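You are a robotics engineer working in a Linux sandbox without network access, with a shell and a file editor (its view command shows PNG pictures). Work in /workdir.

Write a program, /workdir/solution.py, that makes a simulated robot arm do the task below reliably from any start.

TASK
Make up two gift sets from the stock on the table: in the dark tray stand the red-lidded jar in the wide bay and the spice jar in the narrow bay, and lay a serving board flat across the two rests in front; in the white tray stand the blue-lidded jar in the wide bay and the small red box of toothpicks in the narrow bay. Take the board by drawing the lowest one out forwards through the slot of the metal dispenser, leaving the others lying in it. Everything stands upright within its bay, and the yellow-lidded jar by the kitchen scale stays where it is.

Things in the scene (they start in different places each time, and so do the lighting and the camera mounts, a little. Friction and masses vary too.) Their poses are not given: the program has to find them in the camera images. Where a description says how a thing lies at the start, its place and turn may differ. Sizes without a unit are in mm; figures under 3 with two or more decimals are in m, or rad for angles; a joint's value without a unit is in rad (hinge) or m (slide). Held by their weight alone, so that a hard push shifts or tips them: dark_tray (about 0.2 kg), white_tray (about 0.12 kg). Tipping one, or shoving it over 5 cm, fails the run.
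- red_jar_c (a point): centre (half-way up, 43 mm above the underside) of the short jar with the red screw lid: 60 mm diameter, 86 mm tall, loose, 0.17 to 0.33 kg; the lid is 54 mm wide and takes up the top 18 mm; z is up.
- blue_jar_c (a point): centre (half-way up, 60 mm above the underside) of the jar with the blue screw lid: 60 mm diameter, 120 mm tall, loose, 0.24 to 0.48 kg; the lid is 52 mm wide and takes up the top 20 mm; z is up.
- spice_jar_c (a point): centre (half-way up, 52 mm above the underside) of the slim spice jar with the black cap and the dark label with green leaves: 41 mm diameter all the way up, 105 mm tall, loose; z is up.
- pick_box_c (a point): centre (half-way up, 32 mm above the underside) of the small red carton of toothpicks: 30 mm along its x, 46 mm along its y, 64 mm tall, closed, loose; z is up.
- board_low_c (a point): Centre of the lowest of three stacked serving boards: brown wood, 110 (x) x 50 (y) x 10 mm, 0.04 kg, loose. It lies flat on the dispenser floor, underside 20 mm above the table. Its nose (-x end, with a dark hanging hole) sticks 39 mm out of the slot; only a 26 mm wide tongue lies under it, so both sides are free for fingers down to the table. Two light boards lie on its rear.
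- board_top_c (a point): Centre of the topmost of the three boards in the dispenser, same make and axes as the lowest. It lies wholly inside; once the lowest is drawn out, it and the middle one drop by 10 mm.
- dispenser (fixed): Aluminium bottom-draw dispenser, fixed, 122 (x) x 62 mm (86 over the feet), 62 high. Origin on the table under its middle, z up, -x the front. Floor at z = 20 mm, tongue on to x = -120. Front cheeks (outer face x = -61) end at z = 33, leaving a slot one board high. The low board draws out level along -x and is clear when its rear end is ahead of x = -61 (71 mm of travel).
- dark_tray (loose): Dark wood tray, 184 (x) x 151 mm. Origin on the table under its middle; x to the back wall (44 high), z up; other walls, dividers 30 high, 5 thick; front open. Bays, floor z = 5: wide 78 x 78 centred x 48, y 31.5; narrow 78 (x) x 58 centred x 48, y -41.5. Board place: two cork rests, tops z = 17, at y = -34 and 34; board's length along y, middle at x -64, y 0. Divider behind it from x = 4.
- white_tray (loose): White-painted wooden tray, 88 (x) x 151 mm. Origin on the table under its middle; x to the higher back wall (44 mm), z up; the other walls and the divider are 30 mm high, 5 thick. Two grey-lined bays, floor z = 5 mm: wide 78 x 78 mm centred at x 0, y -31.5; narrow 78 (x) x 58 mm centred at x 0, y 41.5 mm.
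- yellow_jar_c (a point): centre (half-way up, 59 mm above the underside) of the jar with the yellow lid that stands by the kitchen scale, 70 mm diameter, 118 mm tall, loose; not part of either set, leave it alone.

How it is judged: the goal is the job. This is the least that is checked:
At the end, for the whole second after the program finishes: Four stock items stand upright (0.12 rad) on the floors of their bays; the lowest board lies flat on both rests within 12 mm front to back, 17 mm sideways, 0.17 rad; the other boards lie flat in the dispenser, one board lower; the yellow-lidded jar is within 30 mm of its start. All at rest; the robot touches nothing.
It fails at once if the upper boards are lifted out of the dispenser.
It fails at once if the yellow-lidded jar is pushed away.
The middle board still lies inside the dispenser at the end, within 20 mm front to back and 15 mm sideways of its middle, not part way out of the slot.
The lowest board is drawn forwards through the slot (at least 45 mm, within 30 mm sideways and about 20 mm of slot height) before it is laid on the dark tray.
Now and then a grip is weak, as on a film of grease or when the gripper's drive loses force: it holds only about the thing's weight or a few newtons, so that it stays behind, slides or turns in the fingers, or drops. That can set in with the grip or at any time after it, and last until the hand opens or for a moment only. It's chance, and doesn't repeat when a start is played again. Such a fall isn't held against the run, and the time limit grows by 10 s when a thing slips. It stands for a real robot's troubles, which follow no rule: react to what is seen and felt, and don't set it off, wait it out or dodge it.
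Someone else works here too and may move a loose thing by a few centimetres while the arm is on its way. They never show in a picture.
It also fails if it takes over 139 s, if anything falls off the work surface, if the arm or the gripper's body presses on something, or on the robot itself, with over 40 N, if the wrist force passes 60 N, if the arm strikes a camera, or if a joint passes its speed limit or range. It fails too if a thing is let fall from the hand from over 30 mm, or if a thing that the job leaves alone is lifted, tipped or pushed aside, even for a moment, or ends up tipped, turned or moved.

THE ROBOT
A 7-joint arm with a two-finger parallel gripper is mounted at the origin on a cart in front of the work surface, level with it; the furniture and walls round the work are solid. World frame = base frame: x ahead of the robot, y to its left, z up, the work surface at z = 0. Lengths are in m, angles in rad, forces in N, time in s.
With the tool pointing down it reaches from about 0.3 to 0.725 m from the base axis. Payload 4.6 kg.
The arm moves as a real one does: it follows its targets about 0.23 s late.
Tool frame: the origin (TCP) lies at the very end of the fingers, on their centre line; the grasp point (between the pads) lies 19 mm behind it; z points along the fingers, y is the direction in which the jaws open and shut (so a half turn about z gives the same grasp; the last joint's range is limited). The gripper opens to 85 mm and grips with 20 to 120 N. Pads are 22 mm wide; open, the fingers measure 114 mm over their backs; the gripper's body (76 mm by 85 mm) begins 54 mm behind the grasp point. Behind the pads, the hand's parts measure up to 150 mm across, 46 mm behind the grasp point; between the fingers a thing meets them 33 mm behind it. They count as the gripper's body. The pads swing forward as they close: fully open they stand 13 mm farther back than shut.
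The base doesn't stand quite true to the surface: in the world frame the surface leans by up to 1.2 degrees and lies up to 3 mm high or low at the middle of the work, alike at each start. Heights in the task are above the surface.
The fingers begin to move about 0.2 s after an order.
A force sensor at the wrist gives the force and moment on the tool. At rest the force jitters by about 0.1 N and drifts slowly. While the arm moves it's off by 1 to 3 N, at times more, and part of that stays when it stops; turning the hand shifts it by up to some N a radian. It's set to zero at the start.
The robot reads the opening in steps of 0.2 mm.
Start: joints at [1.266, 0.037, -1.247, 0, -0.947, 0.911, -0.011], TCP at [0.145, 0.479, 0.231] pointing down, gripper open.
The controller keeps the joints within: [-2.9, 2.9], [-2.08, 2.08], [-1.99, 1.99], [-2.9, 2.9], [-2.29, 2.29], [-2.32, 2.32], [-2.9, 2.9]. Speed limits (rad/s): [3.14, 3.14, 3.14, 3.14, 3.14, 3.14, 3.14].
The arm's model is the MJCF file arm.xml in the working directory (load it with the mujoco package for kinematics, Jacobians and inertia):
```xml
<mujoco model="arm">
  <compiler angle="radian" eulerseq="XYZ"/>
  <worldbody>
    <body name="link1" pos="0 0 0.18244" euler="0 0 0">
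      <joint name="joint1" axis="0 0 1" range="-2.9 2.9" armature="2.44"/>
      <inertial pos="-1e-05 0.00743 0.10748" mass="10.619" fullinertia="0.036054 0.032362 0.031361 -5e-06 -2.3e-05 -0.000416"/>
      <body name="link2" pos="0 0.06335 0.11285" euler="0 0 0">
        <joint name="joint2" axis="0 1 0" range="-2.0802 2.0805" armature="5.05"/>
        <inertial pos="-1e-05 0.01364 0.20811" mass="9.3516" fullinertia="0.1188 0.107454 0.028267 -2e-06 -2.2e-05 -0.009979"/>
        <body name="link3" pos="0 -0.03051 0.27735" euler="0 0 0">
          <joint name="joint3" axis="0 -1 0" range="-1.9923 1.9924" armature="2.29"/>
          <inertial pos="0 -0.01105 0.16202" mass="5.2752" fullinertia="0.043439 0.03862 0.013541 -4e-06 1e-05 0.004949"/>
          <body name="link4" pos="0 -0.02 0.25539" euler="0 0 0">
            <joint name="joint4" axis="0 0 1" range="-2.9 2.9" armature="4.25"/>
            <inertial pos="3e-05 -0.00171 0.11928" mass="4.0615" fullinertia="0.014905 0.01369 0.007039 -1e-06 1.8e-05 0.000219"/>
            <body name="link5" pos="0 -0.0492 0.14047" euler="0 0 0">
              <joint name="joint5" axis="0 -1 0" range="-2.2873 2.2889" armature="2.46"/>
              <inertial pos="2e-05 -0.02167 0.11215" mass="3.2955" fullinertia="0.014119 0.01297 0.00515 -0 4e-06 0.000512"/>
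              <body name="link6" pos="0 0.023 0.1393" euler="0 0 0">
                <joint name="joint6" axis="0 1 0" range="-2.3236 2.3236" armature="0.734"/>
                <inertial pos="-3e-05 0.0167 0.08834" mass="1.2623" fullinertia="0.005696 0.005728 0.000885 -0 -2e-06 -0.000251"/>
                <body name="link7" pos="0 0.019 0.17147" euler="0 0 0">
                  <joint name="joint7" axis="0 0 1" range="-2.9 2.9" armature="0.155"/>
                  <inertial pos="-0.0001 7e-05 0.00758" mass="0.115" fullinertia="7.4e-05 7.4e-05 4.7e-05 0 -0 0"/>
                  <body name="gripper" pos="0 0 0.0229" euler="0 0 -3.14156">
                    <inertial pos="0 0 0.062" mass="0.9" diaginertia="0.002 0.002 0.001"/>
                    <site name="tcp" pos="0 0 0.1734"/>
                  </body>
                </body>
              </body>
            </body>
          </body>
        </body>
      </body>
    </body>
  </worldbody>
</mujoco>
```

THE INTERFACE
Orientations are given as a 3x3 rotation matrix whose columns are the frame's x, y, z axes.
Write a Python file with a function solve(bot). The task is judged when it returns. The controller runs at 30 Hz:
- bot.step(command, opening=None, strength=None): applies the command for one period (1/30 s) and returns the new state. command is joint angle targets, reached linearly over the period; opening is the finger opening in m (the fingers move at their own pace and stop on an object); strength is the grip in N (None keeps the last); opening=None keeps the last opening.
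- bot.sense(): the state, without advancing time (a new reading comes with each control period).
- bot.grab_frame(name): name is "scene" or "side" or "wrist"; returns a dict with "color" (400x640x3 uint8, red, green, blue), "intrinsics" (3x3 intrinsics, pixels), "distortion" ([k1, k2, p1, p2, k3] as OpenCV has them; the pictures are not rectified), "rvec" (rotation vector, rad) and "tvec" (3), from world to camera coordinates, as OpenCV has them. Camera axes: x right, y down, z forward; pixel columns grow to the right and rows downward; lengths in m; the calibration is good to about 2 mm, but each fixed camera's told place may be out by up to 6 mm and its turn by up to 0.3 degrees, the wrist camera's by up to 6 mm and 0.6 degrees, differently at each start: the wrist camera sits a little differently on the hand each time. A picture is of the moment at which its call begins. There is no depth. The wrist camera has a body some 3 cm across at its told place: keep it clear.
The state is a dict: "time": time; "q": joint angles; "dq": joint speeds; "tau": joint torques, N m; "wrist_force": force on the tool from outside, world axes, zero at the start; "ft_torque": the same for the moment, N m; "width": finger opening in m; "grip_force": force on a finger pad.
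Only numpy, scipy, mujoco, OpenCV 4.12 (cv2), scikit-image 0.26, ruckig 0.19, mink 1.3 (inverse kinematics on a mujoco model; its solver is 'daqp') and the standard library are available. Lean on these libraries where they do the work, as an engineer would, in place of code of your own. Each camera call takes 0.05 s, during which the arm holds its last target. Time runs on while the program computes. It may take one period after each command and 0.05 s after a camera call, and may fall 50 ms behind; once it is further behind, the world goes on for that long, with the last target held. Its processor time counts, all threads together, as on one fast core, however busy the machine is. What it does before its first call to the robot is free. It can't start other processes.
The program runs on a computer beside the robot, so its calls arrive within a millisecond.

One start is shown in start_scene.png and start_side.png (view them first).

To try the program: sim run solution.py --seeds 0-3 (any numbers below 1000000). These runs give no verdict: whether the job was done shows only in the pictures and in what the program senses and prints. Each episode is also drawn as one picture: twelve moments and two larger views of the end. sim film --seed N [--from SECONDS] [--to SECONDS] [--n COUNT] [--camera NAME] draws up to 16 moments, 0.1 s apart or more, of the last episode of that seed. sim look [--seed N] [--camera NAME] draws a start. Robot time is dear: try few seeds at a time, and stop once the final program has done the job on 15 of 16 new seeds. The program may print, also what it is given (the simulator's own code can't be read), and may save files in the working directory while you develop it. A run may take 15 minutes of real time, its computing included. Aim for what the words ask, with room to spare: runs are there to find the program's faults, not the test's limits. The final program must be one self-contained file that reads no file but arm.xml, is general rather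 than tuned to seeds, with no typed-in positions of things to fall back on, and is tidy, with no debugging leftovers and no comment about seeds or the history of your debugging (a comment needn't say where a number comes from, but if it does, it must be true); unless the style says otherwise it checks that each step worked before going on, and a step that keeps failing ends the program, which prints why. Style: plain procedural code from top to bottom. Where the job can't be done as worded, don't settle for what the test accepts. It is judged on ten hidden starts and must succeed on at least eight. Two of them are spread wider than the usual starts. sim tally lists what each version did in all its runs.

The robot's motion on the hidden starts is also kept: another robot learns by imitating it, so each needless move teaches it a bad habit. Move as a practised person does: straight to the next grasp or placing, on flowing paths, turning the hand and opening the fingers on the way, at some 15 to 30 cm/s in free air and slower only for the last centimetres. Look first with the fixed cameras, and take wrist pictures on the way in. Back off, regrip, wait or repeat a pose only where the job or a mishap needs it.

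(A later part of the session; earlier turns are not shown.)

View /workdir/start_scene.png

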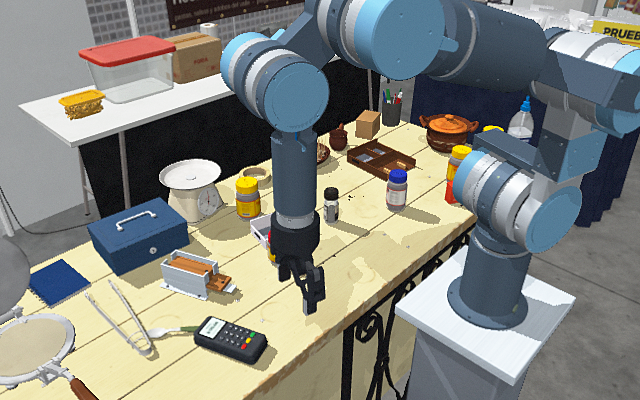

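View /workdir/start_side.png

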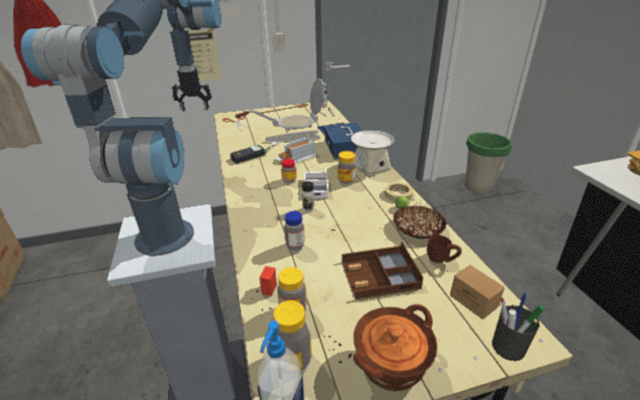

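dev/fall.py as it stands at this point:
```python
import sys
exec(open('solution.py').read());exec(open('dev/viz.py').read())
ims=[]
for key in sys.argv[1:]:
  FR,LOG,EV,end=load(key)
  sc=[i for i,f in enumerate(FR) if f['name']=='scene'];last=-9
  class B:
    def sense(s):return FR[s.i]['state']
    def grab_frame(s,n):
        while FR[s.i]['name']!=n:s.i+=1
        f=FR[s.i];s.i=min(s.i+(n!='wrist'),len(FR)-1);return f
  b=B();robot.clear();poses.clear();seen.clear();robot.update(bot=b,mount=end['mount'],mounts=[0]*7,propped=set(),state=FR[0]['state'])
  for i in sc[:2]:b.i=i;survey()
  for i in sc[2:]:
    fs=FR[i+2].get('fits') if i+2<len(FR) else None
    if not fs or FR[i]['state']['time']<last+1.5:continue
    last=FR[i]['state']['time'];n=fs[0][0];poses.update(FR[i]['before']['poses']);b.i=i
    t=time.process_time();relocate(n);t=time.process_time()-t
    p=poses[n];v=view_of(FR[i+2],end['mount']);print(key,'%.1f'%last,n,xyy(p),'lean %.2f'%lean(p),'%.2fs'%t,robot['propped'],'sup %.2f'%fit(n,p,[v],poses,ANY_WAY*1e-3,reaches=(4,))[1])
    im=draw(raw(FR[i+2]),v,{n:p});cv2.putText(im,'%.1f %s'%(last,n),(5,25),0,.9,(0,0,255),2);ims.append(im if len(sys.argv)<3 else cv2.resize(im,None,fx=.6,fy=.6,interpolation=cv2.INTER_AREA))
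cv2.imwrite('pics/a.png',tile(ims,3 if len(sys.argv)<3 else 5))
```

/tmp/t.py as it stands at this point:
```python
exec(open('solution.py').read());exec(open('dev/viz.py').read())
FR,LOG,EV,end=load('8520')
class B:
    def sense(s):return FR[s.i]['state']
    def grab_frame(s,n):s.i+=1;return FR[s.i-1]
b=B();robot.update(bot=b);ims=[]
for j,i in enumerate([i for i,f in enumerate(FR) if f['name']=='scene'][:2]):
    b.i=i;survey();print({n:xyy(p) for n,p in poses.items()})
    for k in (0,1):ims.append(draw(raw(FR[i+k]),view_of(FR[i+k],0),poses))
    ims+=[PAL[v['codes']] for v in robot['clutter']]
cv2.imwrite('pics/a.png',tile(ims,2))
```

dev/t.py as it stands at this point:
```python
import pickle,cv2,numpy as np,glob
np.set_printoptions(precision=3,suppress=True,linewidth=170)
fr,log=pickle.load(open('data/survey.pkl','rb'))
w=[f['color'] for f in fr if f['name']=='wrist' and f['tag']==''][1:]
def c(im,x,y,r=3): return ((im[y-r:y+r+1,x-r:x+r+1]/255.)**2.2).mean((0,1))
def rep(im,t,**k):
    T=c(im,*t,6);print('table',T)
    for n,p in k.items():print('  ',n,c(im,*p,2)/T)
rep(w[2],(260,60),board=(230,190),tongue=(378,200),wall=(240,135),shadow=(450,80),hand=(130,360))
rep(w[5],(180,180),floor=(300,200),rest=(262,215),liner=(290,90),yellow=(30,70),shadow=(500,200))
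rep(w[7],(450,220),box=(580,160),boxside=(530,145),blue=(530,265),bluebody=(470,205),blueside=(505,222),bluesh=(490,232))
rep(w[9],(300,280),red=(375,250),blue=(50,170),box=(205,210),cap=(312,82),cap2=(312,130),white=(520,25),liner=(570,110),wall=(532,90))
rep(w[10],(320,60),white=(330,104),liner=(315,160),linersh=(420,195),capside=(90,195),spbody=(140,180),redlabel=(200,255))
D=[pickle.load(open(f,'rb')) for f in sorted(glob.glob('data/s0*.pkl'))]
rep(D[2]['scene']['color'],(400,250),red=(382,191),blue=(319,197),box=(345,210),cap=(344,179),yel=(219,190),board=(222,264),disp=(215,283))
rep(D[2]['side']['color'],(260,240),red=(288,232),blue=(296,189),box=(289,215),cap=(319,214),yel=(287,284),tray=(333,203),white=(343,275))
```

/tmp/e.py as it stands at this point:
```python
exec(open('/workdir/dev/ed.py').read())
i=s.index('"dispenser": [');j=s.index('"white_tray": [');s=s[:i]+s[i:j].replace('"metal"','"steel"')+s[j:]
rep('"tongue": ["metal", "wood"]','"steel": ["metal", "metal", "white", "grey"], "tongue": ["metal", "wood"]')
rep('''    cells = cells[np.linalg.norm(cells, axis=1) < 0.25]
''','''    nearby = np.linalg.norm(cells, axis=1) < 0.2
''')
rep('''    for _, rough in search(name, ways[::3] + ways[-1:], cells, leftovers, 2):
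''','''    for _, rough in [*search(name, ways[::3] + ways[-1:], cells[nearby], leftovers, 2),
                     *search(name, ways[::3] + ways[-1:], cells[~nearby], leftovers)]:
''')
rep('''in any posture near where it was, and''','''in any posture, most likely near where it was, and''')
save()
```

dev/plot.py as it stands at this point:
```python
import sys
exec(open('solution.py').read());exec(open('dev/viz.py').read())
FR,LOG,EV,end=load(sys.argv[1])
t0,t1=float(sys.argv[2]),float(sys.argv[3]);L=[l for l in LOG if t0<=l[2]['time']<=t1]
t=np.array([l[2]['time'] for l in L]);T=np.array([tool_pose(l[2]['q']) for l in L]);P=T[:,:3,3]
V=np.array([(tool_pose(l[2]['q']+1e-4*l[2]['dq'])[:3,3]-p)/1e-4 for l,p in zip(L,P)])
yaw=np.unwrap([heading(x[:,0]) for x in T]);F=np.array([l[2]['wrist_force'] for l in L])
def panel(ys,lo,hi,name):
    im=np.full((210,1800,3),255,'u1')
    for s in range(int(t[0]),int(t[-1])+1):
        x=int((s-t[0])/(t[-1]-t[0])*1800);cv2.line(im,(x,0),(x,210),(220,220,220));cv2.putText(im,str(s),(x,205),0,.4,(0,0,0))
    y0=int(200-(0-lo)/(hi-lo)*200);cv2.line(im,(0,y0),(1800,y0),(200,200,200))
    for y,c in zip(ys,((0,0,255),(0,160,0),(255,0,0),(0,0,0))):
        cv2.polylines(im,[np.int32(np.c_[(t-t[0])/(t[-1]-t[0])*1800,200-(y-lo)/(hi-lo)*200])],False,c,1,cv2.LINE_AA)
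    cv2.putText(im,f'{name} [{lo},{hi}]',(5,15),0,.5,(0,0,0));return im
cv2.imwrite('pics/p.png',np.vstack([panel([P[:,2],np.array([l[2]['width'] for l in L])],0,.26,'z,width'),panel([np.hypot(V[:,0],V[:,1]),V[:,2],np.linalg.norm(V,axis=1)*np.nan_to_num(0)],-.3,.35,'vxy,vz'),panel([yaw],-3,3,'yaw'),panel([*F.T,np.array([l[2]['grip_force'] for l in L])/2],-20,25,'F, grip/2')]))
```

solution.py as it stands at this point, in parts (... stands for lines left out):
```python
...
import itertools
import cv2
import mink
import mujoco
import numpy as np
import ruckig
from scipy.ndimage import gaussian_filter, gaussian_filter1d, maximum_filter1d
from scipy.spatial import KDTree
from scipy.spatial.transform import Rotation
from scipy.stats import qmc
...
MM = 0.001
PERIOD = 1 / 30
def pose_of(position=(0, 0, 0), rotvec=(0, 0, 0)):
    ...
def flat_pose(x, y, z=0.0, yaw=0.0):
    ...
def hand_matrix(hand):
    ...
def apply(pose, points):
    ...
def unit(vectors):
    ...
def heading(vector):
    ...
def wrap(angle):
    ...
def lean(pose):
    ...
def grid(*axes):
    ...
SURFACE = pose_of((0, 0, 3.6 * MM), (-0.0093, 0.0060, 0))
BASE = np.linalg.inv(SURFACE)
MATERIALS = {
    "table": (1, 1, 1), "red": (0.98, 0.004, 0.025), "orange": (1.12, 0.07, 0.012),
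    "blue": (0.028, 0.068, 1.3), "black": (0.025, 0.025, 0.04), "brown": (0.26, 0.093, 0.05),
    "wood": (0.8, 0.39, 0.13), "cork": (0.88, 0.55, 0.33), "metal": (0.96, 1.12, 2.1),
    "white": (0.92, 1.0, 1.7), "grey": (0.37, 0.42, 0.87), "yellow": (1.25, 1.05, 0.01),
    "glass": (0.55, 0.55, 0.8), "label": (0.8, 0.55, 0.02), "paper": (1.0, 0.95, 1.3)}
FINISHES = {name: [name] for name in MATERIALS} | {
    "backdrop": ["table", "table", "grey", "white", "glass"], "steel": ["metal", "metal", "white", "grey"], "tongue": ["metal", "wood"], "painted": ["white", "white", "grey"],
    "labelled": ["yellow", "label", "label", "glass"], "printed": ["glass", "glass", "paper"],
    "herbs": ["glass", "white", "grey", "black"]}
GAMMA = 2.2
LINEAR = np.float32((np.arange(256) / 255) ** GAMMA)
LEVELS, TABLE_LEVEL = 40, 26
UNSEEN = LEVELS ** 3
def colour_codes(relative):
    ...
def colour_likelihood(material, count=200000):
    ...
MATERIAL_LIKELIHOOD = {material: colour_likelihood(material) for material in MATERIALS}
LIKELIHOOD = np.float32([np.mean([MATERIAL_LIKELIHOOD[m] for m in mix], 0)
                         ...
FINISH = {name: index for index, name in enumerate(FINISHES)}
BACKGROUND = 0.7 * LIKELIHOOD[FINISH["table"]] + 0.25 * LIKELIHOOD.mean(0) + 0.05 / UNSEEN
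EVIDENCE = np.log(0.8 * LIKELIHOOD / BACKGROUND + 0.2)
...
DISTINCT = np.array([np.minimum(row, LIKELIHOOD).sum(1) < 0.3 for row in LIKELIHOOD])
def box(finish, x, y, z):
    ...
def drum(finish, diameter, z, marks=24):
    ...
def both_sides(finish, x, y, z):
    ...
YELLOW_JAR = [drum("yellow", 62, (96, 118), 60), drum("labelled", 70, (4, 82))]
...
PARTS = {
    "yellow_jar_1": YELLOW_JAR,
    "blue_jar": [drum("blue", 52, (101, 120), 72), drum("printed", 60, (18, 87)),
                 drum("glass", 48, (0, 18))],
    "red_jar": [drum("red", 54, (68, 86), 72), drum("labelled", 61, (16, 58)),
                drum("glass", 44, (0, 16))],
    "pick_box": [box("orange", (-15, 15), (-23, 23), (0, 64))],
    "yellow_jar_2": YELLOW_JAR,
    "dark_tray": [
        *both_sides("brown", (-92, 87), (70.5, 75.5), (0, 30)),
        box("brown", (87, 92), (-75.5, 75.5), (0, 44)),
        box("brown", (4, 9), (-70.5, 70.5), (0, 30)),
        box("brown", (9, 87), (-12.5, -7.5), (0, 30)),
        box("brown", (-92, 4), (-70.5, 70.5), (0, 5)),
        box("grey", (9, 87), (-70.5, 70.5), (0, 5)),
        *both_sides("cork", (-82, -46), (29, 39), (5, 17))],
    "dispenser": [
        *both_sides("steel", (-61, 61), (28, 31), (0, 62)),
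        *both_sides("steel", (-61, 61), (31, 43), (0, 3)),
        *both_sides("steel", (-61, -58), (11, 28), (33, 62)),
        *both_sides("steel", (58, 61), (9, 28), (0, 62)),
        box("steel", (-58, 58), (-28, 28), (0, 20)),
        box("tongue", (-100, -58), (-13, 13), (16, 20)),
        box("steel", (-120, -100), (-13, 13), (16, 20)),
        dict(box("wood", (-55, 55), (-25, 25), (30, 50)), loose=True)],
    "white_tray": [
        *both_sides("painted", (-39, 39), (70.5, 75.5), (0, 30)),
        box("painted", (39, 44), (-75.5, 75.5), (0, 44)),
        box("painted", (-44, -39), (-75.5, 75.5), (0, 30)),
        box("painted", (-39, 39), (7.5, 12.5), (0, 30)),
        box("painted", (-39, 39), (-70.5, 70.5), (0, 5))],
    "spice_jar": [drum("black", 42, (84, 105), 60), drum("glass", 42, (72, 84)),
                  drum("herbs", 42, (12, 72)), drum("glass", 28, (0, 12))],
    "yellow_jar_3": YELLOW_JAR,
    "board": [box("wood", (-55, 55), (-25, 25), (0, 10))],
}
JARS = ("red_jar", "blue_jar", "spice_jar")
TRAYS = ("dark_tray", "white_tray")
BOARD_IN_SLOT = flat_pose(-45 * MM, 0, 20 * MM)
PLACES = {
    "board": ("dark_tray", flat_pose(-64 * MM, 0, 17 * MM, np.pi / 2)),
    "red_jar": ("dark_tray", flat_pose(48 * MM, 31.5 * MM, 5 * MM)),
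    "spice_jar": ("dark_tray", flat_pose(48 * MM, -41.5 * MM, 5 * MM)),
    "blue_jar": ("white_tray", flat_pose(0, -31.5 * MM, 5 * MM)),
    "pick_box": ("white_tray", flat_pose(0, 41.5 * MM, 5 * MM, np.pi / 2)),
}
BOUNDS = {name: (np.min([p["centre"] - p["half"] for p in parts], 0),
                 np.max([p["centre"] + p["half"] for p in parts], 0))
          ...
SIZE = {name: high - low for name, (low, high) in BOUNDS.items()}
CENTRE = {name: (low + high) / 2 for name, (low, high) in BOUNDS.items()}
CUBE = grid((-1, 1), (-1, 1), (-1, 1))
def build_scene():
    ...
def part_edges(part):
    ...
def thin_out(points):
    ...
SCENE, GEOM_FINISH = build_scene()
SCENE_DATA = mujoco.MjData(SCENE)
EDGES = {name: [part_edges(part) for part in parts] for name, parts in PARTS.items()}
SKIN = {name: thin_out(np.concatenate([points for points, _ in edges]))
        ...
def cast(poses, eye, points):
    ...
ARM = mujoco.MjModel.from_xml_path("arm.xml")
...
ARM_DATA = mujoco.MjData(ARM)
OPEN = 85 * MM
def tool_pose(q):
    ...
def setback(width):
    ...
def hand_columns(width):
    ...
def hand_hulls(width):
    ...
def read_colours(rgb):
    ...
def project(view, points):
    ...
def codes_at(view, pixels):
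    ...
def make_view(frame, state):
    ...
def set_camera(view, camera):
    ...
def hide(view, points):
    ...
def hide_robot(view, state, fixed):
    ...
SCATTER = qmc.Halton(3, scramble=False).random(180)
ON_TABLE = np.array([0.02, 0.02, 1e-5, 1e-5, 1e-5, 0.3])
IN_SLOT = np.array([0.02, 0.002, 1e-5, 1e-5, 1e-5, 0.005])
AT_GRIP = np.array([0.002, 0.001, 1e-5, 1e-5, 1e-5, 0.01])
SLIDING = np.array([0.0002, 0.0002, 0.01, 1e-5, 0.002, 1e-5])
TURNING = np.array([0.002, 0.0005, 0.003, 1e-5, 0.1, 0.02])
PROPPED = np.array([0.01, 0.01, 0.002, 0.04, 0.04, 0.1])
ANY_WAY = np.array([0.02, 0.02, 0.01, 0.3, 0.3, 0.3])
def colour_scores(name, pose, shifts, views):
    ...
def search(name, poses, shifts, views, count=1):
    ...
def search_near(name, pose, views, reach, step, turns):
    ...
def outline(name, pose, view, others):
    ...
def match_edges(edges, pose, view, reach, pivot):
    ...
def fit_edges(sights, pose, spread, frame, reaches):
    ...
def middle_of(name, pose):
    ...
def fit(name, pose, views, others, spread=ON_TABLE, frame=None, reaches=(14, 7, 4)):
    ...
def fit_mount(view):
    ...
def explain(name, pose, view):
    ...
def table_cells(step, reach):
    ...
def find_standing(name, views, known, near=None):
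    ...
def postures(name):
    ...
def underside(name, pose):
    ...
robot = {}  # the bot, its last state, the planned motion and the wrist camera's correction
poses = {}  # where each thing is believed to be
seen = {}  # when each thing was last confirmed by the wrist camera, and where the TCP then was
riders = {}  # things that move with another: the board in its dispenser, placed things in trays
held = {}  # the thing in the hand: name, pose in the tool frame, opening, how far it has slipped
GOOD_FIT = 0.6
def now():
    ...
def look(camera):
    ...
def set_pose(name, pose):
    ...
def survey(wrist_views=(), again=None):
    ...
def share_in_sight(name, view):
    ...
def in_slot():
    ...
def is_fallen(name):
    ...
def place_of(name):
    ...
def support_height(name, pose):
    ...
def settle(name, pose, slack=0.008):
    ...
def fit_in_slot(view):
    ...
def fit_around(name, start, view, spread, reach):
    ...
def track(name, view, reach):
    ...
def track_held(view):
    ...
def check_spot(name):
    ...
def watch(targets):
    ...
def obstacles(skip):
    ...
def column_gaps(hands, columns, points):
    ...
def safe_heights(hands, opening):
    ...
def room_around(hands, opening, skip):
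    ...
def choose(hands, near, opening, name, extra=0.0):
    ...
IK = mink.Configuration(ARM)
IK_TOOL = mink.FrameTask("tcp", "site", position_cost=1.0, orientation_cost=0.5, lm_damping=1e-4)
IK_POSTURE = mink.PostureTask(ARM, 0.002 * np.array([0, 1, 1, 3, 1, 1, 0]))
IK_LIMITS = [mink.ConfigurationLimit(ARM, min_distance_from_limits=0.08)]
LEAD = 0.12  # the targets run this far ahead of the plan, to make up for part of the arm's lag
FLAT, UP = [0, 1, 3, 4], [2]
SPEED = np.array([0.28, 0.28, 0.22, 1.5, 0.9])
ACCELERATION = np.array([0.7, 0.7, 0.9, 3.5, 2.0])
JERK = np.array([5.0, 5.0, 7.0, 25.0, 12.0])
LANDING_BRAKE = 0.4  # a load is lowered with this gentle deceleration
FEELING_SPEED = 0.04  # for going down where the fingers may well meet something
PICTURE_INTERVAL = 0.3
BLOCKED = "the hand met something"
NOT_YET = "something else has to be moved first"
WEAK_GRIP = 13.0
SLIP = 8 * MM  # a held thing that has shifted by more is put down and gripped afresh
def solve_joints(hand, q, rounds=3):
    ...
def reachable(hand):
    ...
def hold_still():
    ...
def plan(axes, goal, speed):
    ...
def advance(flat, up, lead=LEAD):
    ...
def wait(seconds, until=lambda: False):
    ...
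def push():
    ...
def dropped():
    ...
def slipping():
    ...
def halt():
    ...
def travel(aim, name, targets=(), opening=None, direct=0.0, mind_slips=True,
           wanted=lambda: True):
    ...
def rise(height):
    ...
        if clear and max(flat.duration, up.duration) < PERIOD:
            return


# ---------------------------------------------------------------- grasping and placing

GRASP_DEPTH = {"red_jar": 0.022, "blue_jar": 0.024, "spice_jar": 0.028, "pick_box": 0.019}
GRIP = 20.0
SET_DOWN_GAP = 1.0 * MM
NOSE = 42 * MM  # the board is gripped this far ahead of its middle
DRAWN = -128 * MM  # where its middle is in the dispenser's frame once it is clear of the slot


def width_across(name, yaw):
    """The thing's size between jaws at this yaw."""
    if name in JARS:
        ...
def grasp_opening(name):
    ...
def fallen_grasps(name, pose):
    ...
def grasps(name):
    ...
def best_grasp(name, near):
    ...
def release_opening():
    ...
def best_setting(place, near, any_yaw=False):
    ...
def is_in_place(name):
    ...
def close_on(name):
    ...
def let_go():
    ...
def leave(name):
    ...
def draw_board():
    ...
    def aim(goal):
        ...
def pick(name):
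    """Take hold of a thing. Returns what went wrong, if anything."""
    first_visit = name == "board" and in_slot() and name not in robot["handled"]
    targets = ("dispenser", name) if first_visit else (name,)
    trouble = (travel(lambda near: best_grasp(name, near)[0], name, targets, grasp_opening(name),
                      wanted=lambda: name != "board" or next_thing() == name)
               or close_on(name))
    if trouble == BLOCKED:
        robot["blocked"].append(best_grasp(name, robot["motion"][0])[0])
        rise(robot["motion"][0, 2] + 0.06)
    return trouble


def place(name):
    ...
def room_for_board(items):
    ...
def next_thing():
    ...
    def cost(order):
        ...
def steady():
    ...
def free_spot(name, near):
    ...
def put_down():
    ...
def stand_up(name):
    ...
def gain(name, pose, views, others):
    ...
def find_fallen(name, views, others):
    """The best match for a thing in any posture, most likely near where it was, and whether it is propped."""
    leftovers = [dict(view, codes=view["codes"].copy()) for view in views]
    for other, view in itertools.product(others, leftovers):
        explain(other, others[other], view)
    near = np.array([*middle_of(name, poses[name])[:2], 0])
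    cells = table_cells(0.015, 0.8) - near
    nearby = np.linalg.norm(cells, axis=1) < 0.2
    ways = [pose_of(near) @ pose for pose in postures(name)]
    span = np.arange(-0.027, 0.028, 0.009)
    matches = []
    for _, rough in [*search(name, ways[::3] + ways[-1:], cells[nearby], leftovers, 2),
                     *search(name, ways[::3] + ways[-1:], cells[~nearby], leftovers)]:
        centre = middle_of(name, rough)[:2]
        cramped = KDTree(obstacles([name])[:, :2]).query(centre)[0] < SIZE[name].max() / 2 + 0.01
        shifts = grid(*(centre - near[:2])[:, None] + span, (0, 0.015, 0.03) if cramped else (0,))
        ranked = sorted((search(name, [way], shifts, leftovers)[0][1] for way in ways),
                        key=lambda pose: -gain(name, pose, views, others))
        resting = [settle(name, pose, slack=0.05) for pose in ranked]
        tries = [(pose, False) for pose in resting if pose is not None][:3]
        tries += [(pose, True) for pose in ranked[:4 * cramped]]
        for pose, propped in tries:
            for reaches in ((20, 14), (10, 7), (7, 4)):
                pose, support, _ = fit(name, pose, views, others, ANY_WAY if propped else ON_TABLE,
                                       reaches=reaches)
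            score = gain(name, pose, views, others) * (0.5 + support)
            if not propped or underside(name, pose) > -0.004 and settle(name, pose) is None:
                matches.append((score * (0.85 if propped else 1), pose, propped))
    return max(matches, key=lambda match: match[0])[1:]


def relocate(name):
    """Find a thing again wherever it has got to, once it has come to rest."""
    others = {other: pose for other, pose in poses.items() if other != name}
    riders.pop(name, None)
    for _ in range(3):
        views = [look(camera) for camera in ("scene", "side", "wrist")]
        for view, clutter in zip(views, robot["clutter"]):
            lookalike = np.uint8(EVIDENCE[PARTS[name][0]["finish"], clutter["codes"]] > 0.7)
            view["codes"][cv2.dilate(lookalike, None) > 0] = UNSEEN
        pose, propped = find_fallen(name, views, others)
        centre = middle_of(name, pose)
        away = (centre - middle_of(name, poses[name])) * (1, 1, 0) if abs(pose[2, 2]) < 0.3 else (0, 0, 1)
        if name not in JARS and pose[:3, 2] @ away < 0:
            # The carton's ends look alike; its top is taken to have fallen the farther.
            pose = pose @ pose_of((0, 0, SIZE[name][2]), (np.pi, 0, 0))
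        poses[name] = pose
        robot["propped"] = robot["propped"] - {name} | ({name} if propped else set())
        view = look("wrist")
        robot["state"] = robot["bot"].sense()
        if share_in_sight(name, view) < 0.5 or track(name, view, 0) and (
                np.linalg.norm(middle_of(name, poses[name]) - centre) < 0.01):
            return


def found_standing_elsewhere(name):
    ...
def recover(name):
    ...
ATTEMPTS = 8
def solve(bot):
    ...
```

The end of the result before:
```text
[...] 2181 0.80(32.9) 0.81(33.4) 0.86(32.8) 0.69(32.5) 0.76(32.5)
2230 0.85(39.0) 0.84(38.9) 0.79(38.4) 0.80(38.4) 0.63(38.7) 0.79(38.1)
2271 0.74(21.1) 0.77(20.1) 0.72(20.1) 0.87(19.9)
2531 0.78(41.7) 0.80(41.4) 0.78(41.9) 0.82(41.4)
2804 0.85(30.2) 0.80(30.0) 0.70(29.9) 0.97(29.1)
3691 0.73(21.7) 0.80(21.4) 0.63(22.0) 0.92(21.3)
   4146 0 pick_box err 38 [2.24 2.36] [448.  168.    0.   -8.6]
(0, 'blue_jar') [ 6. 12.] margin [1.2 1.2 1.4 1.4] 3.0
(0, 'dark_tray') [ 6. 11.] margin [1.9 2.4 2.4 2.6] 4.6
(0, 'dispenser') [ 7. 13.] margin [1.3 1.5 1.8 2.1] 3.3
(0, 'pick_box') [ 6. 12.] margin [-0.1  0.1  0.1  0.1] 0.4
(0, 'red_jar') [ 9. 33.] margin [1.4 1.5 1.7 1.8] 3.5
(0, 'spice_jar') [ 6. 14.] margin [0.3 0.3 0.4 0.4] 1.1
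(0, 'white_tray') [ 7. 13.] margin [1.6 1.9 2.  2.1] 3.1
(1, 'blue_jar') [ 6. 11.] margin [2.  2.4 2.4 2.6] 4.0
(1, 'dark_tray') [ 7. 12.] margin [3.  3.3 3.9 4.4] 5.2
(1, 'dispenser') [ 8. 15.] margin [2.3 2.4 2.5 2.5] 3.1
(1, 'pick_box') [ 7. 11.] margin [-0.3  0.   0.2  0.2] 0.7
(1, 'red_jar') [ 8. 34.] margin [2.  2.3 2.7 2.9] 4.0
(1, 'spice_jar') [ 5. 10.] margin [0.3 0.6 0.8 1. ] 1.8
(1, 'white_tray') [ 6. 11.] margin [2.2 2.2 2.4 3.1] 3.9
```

```bash
cd /workdir && cat > /tmp/e.py <<'E'
exec(open('/workdir/dev/ed.py').read())
sub('''            lookalike = np.uint8(''','''        pose, propped = find_fallen''','''            goods = np.uint8(EVIDENCE[FINISH["table"], clutter["codes"]] < -0.5)
            view["codes"][cv2.morphologyEx(goods, cv2.MORPH_OPEN, np.ones((2, 2))) > 0] = UNSEEN
''')
save()
E
python /tmp/e.py; python dev/fall.py sabF sabA sabB sabC sabD; sim run dev/rec.py --seeds 27,29-31
```

```text
sabF 8.3 spice_jar [ 671.5  301.2   21.  -111.9] lean 1.57 0.99s set() sup 0.00
sabF 12.7 spice_jar [ 833.8  275.9   21.  -136.1] lean 1.57 0.89s set() sup 0.00
sabF 17.6 spice_jar [792.9 298.9  21.    0.2] lean 1.57 0.92s set() sup 0.00
sabF 24.0 spice_jar [ 833.6  279.4   21.  -167.6] lean 1.57 0.87s set() sup 0.00
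sabF 30.4 spice_jar [887.3 204.7  21.  -32. ] lean 1.57 0.85s set() sup 0.00
sabF 36.6 spice_jar [866.4 184.6  21.  177.7] lean 1.57 0.89s set() sup 0.00
sabF 45.3 spice_jar [ 549.   245.6   21.  -161.5] lean 1.57 0.98s set() sup 0.00
sabA 9.3 board [ 368.8 -230.4    0.    97. ] lean 0.00 0.44s set() sup 0.95
sabA 21.1 red_jar [531.1 182.7  30.5  12.1] lean 1.57 0.83s set() sup 0.73
sabA 28.5 blue_jar [373.9 137.1  30.  -11.4] lean 1.57 1.01s set() sup 0.78
sabA 36.9 spice_jar [ 535.7 -156.4   21.   148.7] lean 1.57 0.91s set() sup 0.77
sabA 40.1 pick_box [ 474.2 -262.7    0.   100.3] lean 0.00 1.34s set() sup 1.00
sabA 47.5 pick_box [548.8 173.2  15.  -23.6] lean 1.57 1.35s set() sup 0.98
sabA 51.4 pick_box [580.6 228.7  15.   -5.8] lean 1.57 1.35s set() sup 0.98
sabA 53.5 pick_box [580.4 228.8  15.  -44.5] lean 1.57 1.32s set() sup 0.98
sabA 65.8 blue_jar [378.7 147.2  30.  136.2] lean 1.57 0.95s set() sup 0.75
sabA 70.5 red_jar [464.9 149.   30.5 -64.5] lean 1.57 0.81s set() sup 0.00
sabB 8.3 board [450.  -30.8   0.  156.1] lean 0.00 0.50s set() sup 0.95
sabB 19.3 red_jar [503.  230.6  30.5 140.2] lean 1.57 0.90s set() sup 0.69
sabB 27.0 blue_jar [ 409.8   43.5   30.  -121.6] lean 1.57 0.65s set() sup 0.87
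sabB 35.0 spice_jar [ 365.5 -329.8   21.   -90.9] lean 1.57 0.74s set() sup 0.74
sabB 42.5 pick_box [ 391.8  123.1   15.  -145.4] lean 1.57 1.16s set() sup 1.00
sabC 8.1 board [400.6 111.1   0.   94.2] lean 0.00 0.41s set() sup 0.86
sabC 19.4 red_jar [497.4 188.9  30.5 141.2] lean 1.57 0.88s set() sup 0.70
sabC 30.7 blue_jar [ 438.4 -163.4   30.    87.1] lean 1.57 0.72s set() sup 0.86
sabC 38.6 pick_box [408.  208.7  15.   47.8] lean 1.57 1.24s set() sup 1.00
sabC 46.5 spice_jar [ 446.6 -244.9   21.  -151. ] lean 1.57 0.81s set() sup 0.77
sabD 7.5 blue_jar [ 561.8  123.7   30.  -112.1] lean 1.16 1.70s {'blue_jar'} sup 0.00
sabD 22.9 blue_jar [ 562.5  123.2   29.2 -119.9] lean 1.16 0.81s {'blue_jar'} sup 0.70
sabD 30.1 pick_box [596.2 184.9  57.7 -48.4] lean 1.64 1.14s {'pick_box', 'blue_jar'} sup 0.93
sabD 37.7 red_jar [ 639.9 -133.6   30.1  119.1] lean 1.15 0.91s {'blue_jar', 'red_jar', 'pick_box'} sup 0.71
sabD 53.7 spice_jar [ 547.4 -148.5   59.4  129.9] lean 1.91 0.97s {'red_jar', 'spice_jar', 'pick_box', 'blue_jar'} sup 0.72
seed 27: ran (31.38 s, 0.58 s of it while the program computed)
  peaks (forces smoothed over 0.04 s; joint_speed as a share of its limit): {'wrist_N': 18.64, 'joint_speed': 0.39}; upsets: ['red_jar was moved 32 mm at 2.0 s']
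  printed:
    7.1 s, board: the grip is failing
    Both gift sets are made up after 30.0 s.
    key 9686
seed 29: ran (27.66 s, 0.61 s of it while the program computed)
  peaks (forces smoothed over 0.04 s; joint_speed as a share of its limit): {'wrist_N': 16.49, 'joint_speed': 0.33}
  printed:
    Both gift sets are made up after 26.3 s.
    key 7313
seed 30: ran (28.48 s, 0.72 s of it while the program computed)
  peaks (forces smoothed over 0.04 s; joint_speed as a share of its limit): {'wrist_N': 18.37, 'joint_speed': 0.41}
  printed:
    21.9 s, blue_jar: it slipped out of the fingers
    Both gift sets are made up after 27.1 s.
    key 6508
seed 31: ran (29.58 s, 0.6 s of it while the program computed)
  peaks (forces smoothed over 0.04 s; joint_speed as a share of its limit): {'wrist_N': 18.37, 'joint_speed': 0.46}; upsets: ['red_jar was moved 18 mm at 5.0 s']
  printed:
    Both gift sets are made up after 28.2 s.
    key 7786
seed 27 drawn, picture: /workdir/pics/film_80_27.png
seed 29 drawn, picture: /workdir/pics/film_80_29.png
seed 30 drawn, picture: /workdir/pics/film_80_30.png
seed 31 drawn, picture: /workdir/pics/film_80_31.png
4 run
```

```bash
cd /workdir && cat > /tmp/t.py <<'E'
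s=open('dev/fall.py').read()
s=s.replace("ims=[]\n","""ims=[]
_ff=find_fallen;_g=gain;_s=search
def search(n,p,sh,v,c=1):
    r=_s(n,p,sh,v,c)
    if len(p)>10 and n=='spice_jar':print('rough',[(round(a,2),xyy(b)) for a,b in r]);cv2.imwrite('pics/b.png',tile([PAL[w['codes']] for w in v]+[raw(FR[b.i-2]),raw(FR[b.i-1]),raw(FR[b.i])],3))
    return r
def find_fallen(name,views,others):
    r=_ff(name,views,others);print(xyy(r[0]),gain(name,r[0],views,others));sys.exit()
""",1)
exec(s)
E
python /tmp/t.py sabF
```

View /workdir/pics/b.png

```text
rough [(np.float64(0.95), array([ 465.3, -225. ,   53.8,  180. ])), (np.float64(0.8), array([ 533.6, -119.6,   21. ,  -36.9]))]
rough [(np.float64(1.3), array([ 673.3,  280.6,   13.3, -119.8]))]
[ 671.5  301.2   21.  -111.9] 1.4157706
```

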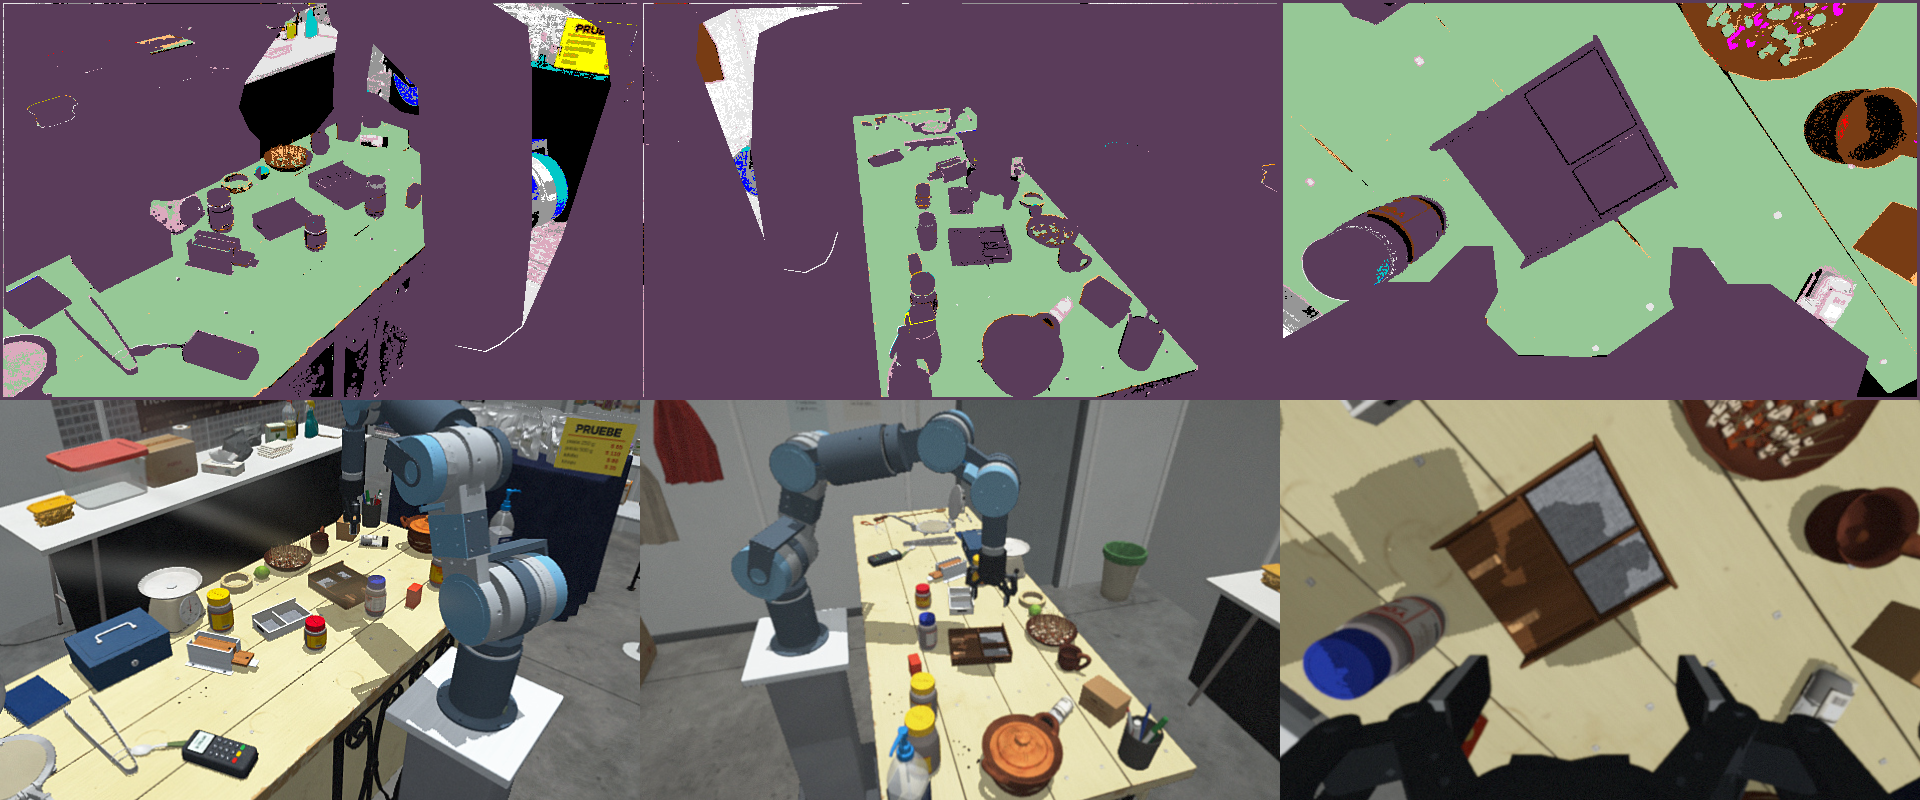

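```bash
cd /workdir && cat > /tmp/e.py <<'E'
exec(open('/workdir/dev/ed.py').read())
sub('''            goods = np.uint8(''','''        pose, propped = find_fallen''','''            # What stood on the table from the start is not the thing, however like it.
            evidence = EVIDENCE[:, clutter["codes"]]
            view["codes"][(evidence[FINISH["table"]] < -0.5)
                          | (evidence[[part["finish"] for part in PARTS[name]]] > 0.7).any(0)] = UNSEEN
''')
rep('table_cells(0.015, 0.8) - near','table_cells(0.015, 0.9) - near')
rep('''    first_visit = name''','''    if np.linalg.norm(middle_of(name, poses[name])[:2]) > REACH:
        return "it is out of reach"
    first_visit = name''')
rep('''GRIP = 20.0
''','''GRIP = 20.0
REACH = 0.78
''')
save()
E
python /tmp/e.py; python dev/fall.py sabF sabD sabC| cut -c1-100; python dev/plot.py 6508 14 27; cp pics/p.png pics/b.png; python dev/plot.py 5988 0 31; python -c "
import cv2,numpy as np
cv2.imwrite('pics/p.png',np.vstack([cv2.imread('pics/b.png'),cv2.imread('pics/p.png')]))"
```

View /workdir/pics/p.png

```text
sabF 8.3 spice_jar [ 702.5 -483.5   21.    15.9] lean 1.57 0.78s set() sup 0.73
sabF 12.7 spice_jar [ 703.4 -484.3   21.  -148. ] lean 1.57 0.83s set() sup 0.00
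sabF 17.6 spice_jar [ 704.3 -485.    21.  -149.8] lean 1.57 0.82s set() sup 0.83
sabF 24.0 spice_jar [ 703.5 -484.5   21.  -148.1] lean 1.57 0.87s set() sup 0.00
sabF 30.4 spice_jar [ 704.  -484.6   21.    35.8] lean 1.57 0.85s set() sup 0.74
sabF 36.6 spice_jar [ 703.7 -484.7   21.  -150.4] lean 1.57 0.86s set() sup 0.00
sabF 45.3 spice_jar [ 703.6 -485.    21.   113.4] lean 1.57 0.87s set() sup 0.00
sabD 7.5 blue_jar [ 561.7  123.8   30.4 -118.1] lean 1.16 1.78s {'blue_jar'} sup 0.00
sabD 22.9 blue_jar [ 563.1  122.9   29.3 -129.4] lean 1.15 0.85s {'blue_jar'} sup 0.66
sabD 30.1 pick_box [596.3 185.   58.  -48.2] lean 1.64 1.26s {'pick_box', 'blue_jar'} sup 0.92
sabD 37.7 red_jar [ 640.1 -133.7   30.8  143.3] lean 1.15 0.96s {'red_jar', 'pick_box', 'blue_jar'} 
sabD 53.7 spice_jar [ 548.  -148.3   60.5  147.4] lean 1.93 1.02s {'blue_jar', 'spice_jar', 'pick_bo
sabC 8.1 board [400.6 111.2   0.   94.2] lean 0.00 0.45s set() sup 0.86
sabC 19.4 red_jar [497.4 188.8  30.5 147.9] lean 1.57 0.95s set() sup 0.70
sabC 30.7 blue_jar [ 438.  -163.4   30.    87.9] lean 1.57 0.79s set() sup 0.84
sabC 38.6 pick_box [408.  208.7  15.   56.4] lean 1.57 1.30s set() sup 1.00
sabC 46.5 spice_jar [ 446.7 -245.1   21.  -150.1] lean 1.57 0.80s set() sup 0.78
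```

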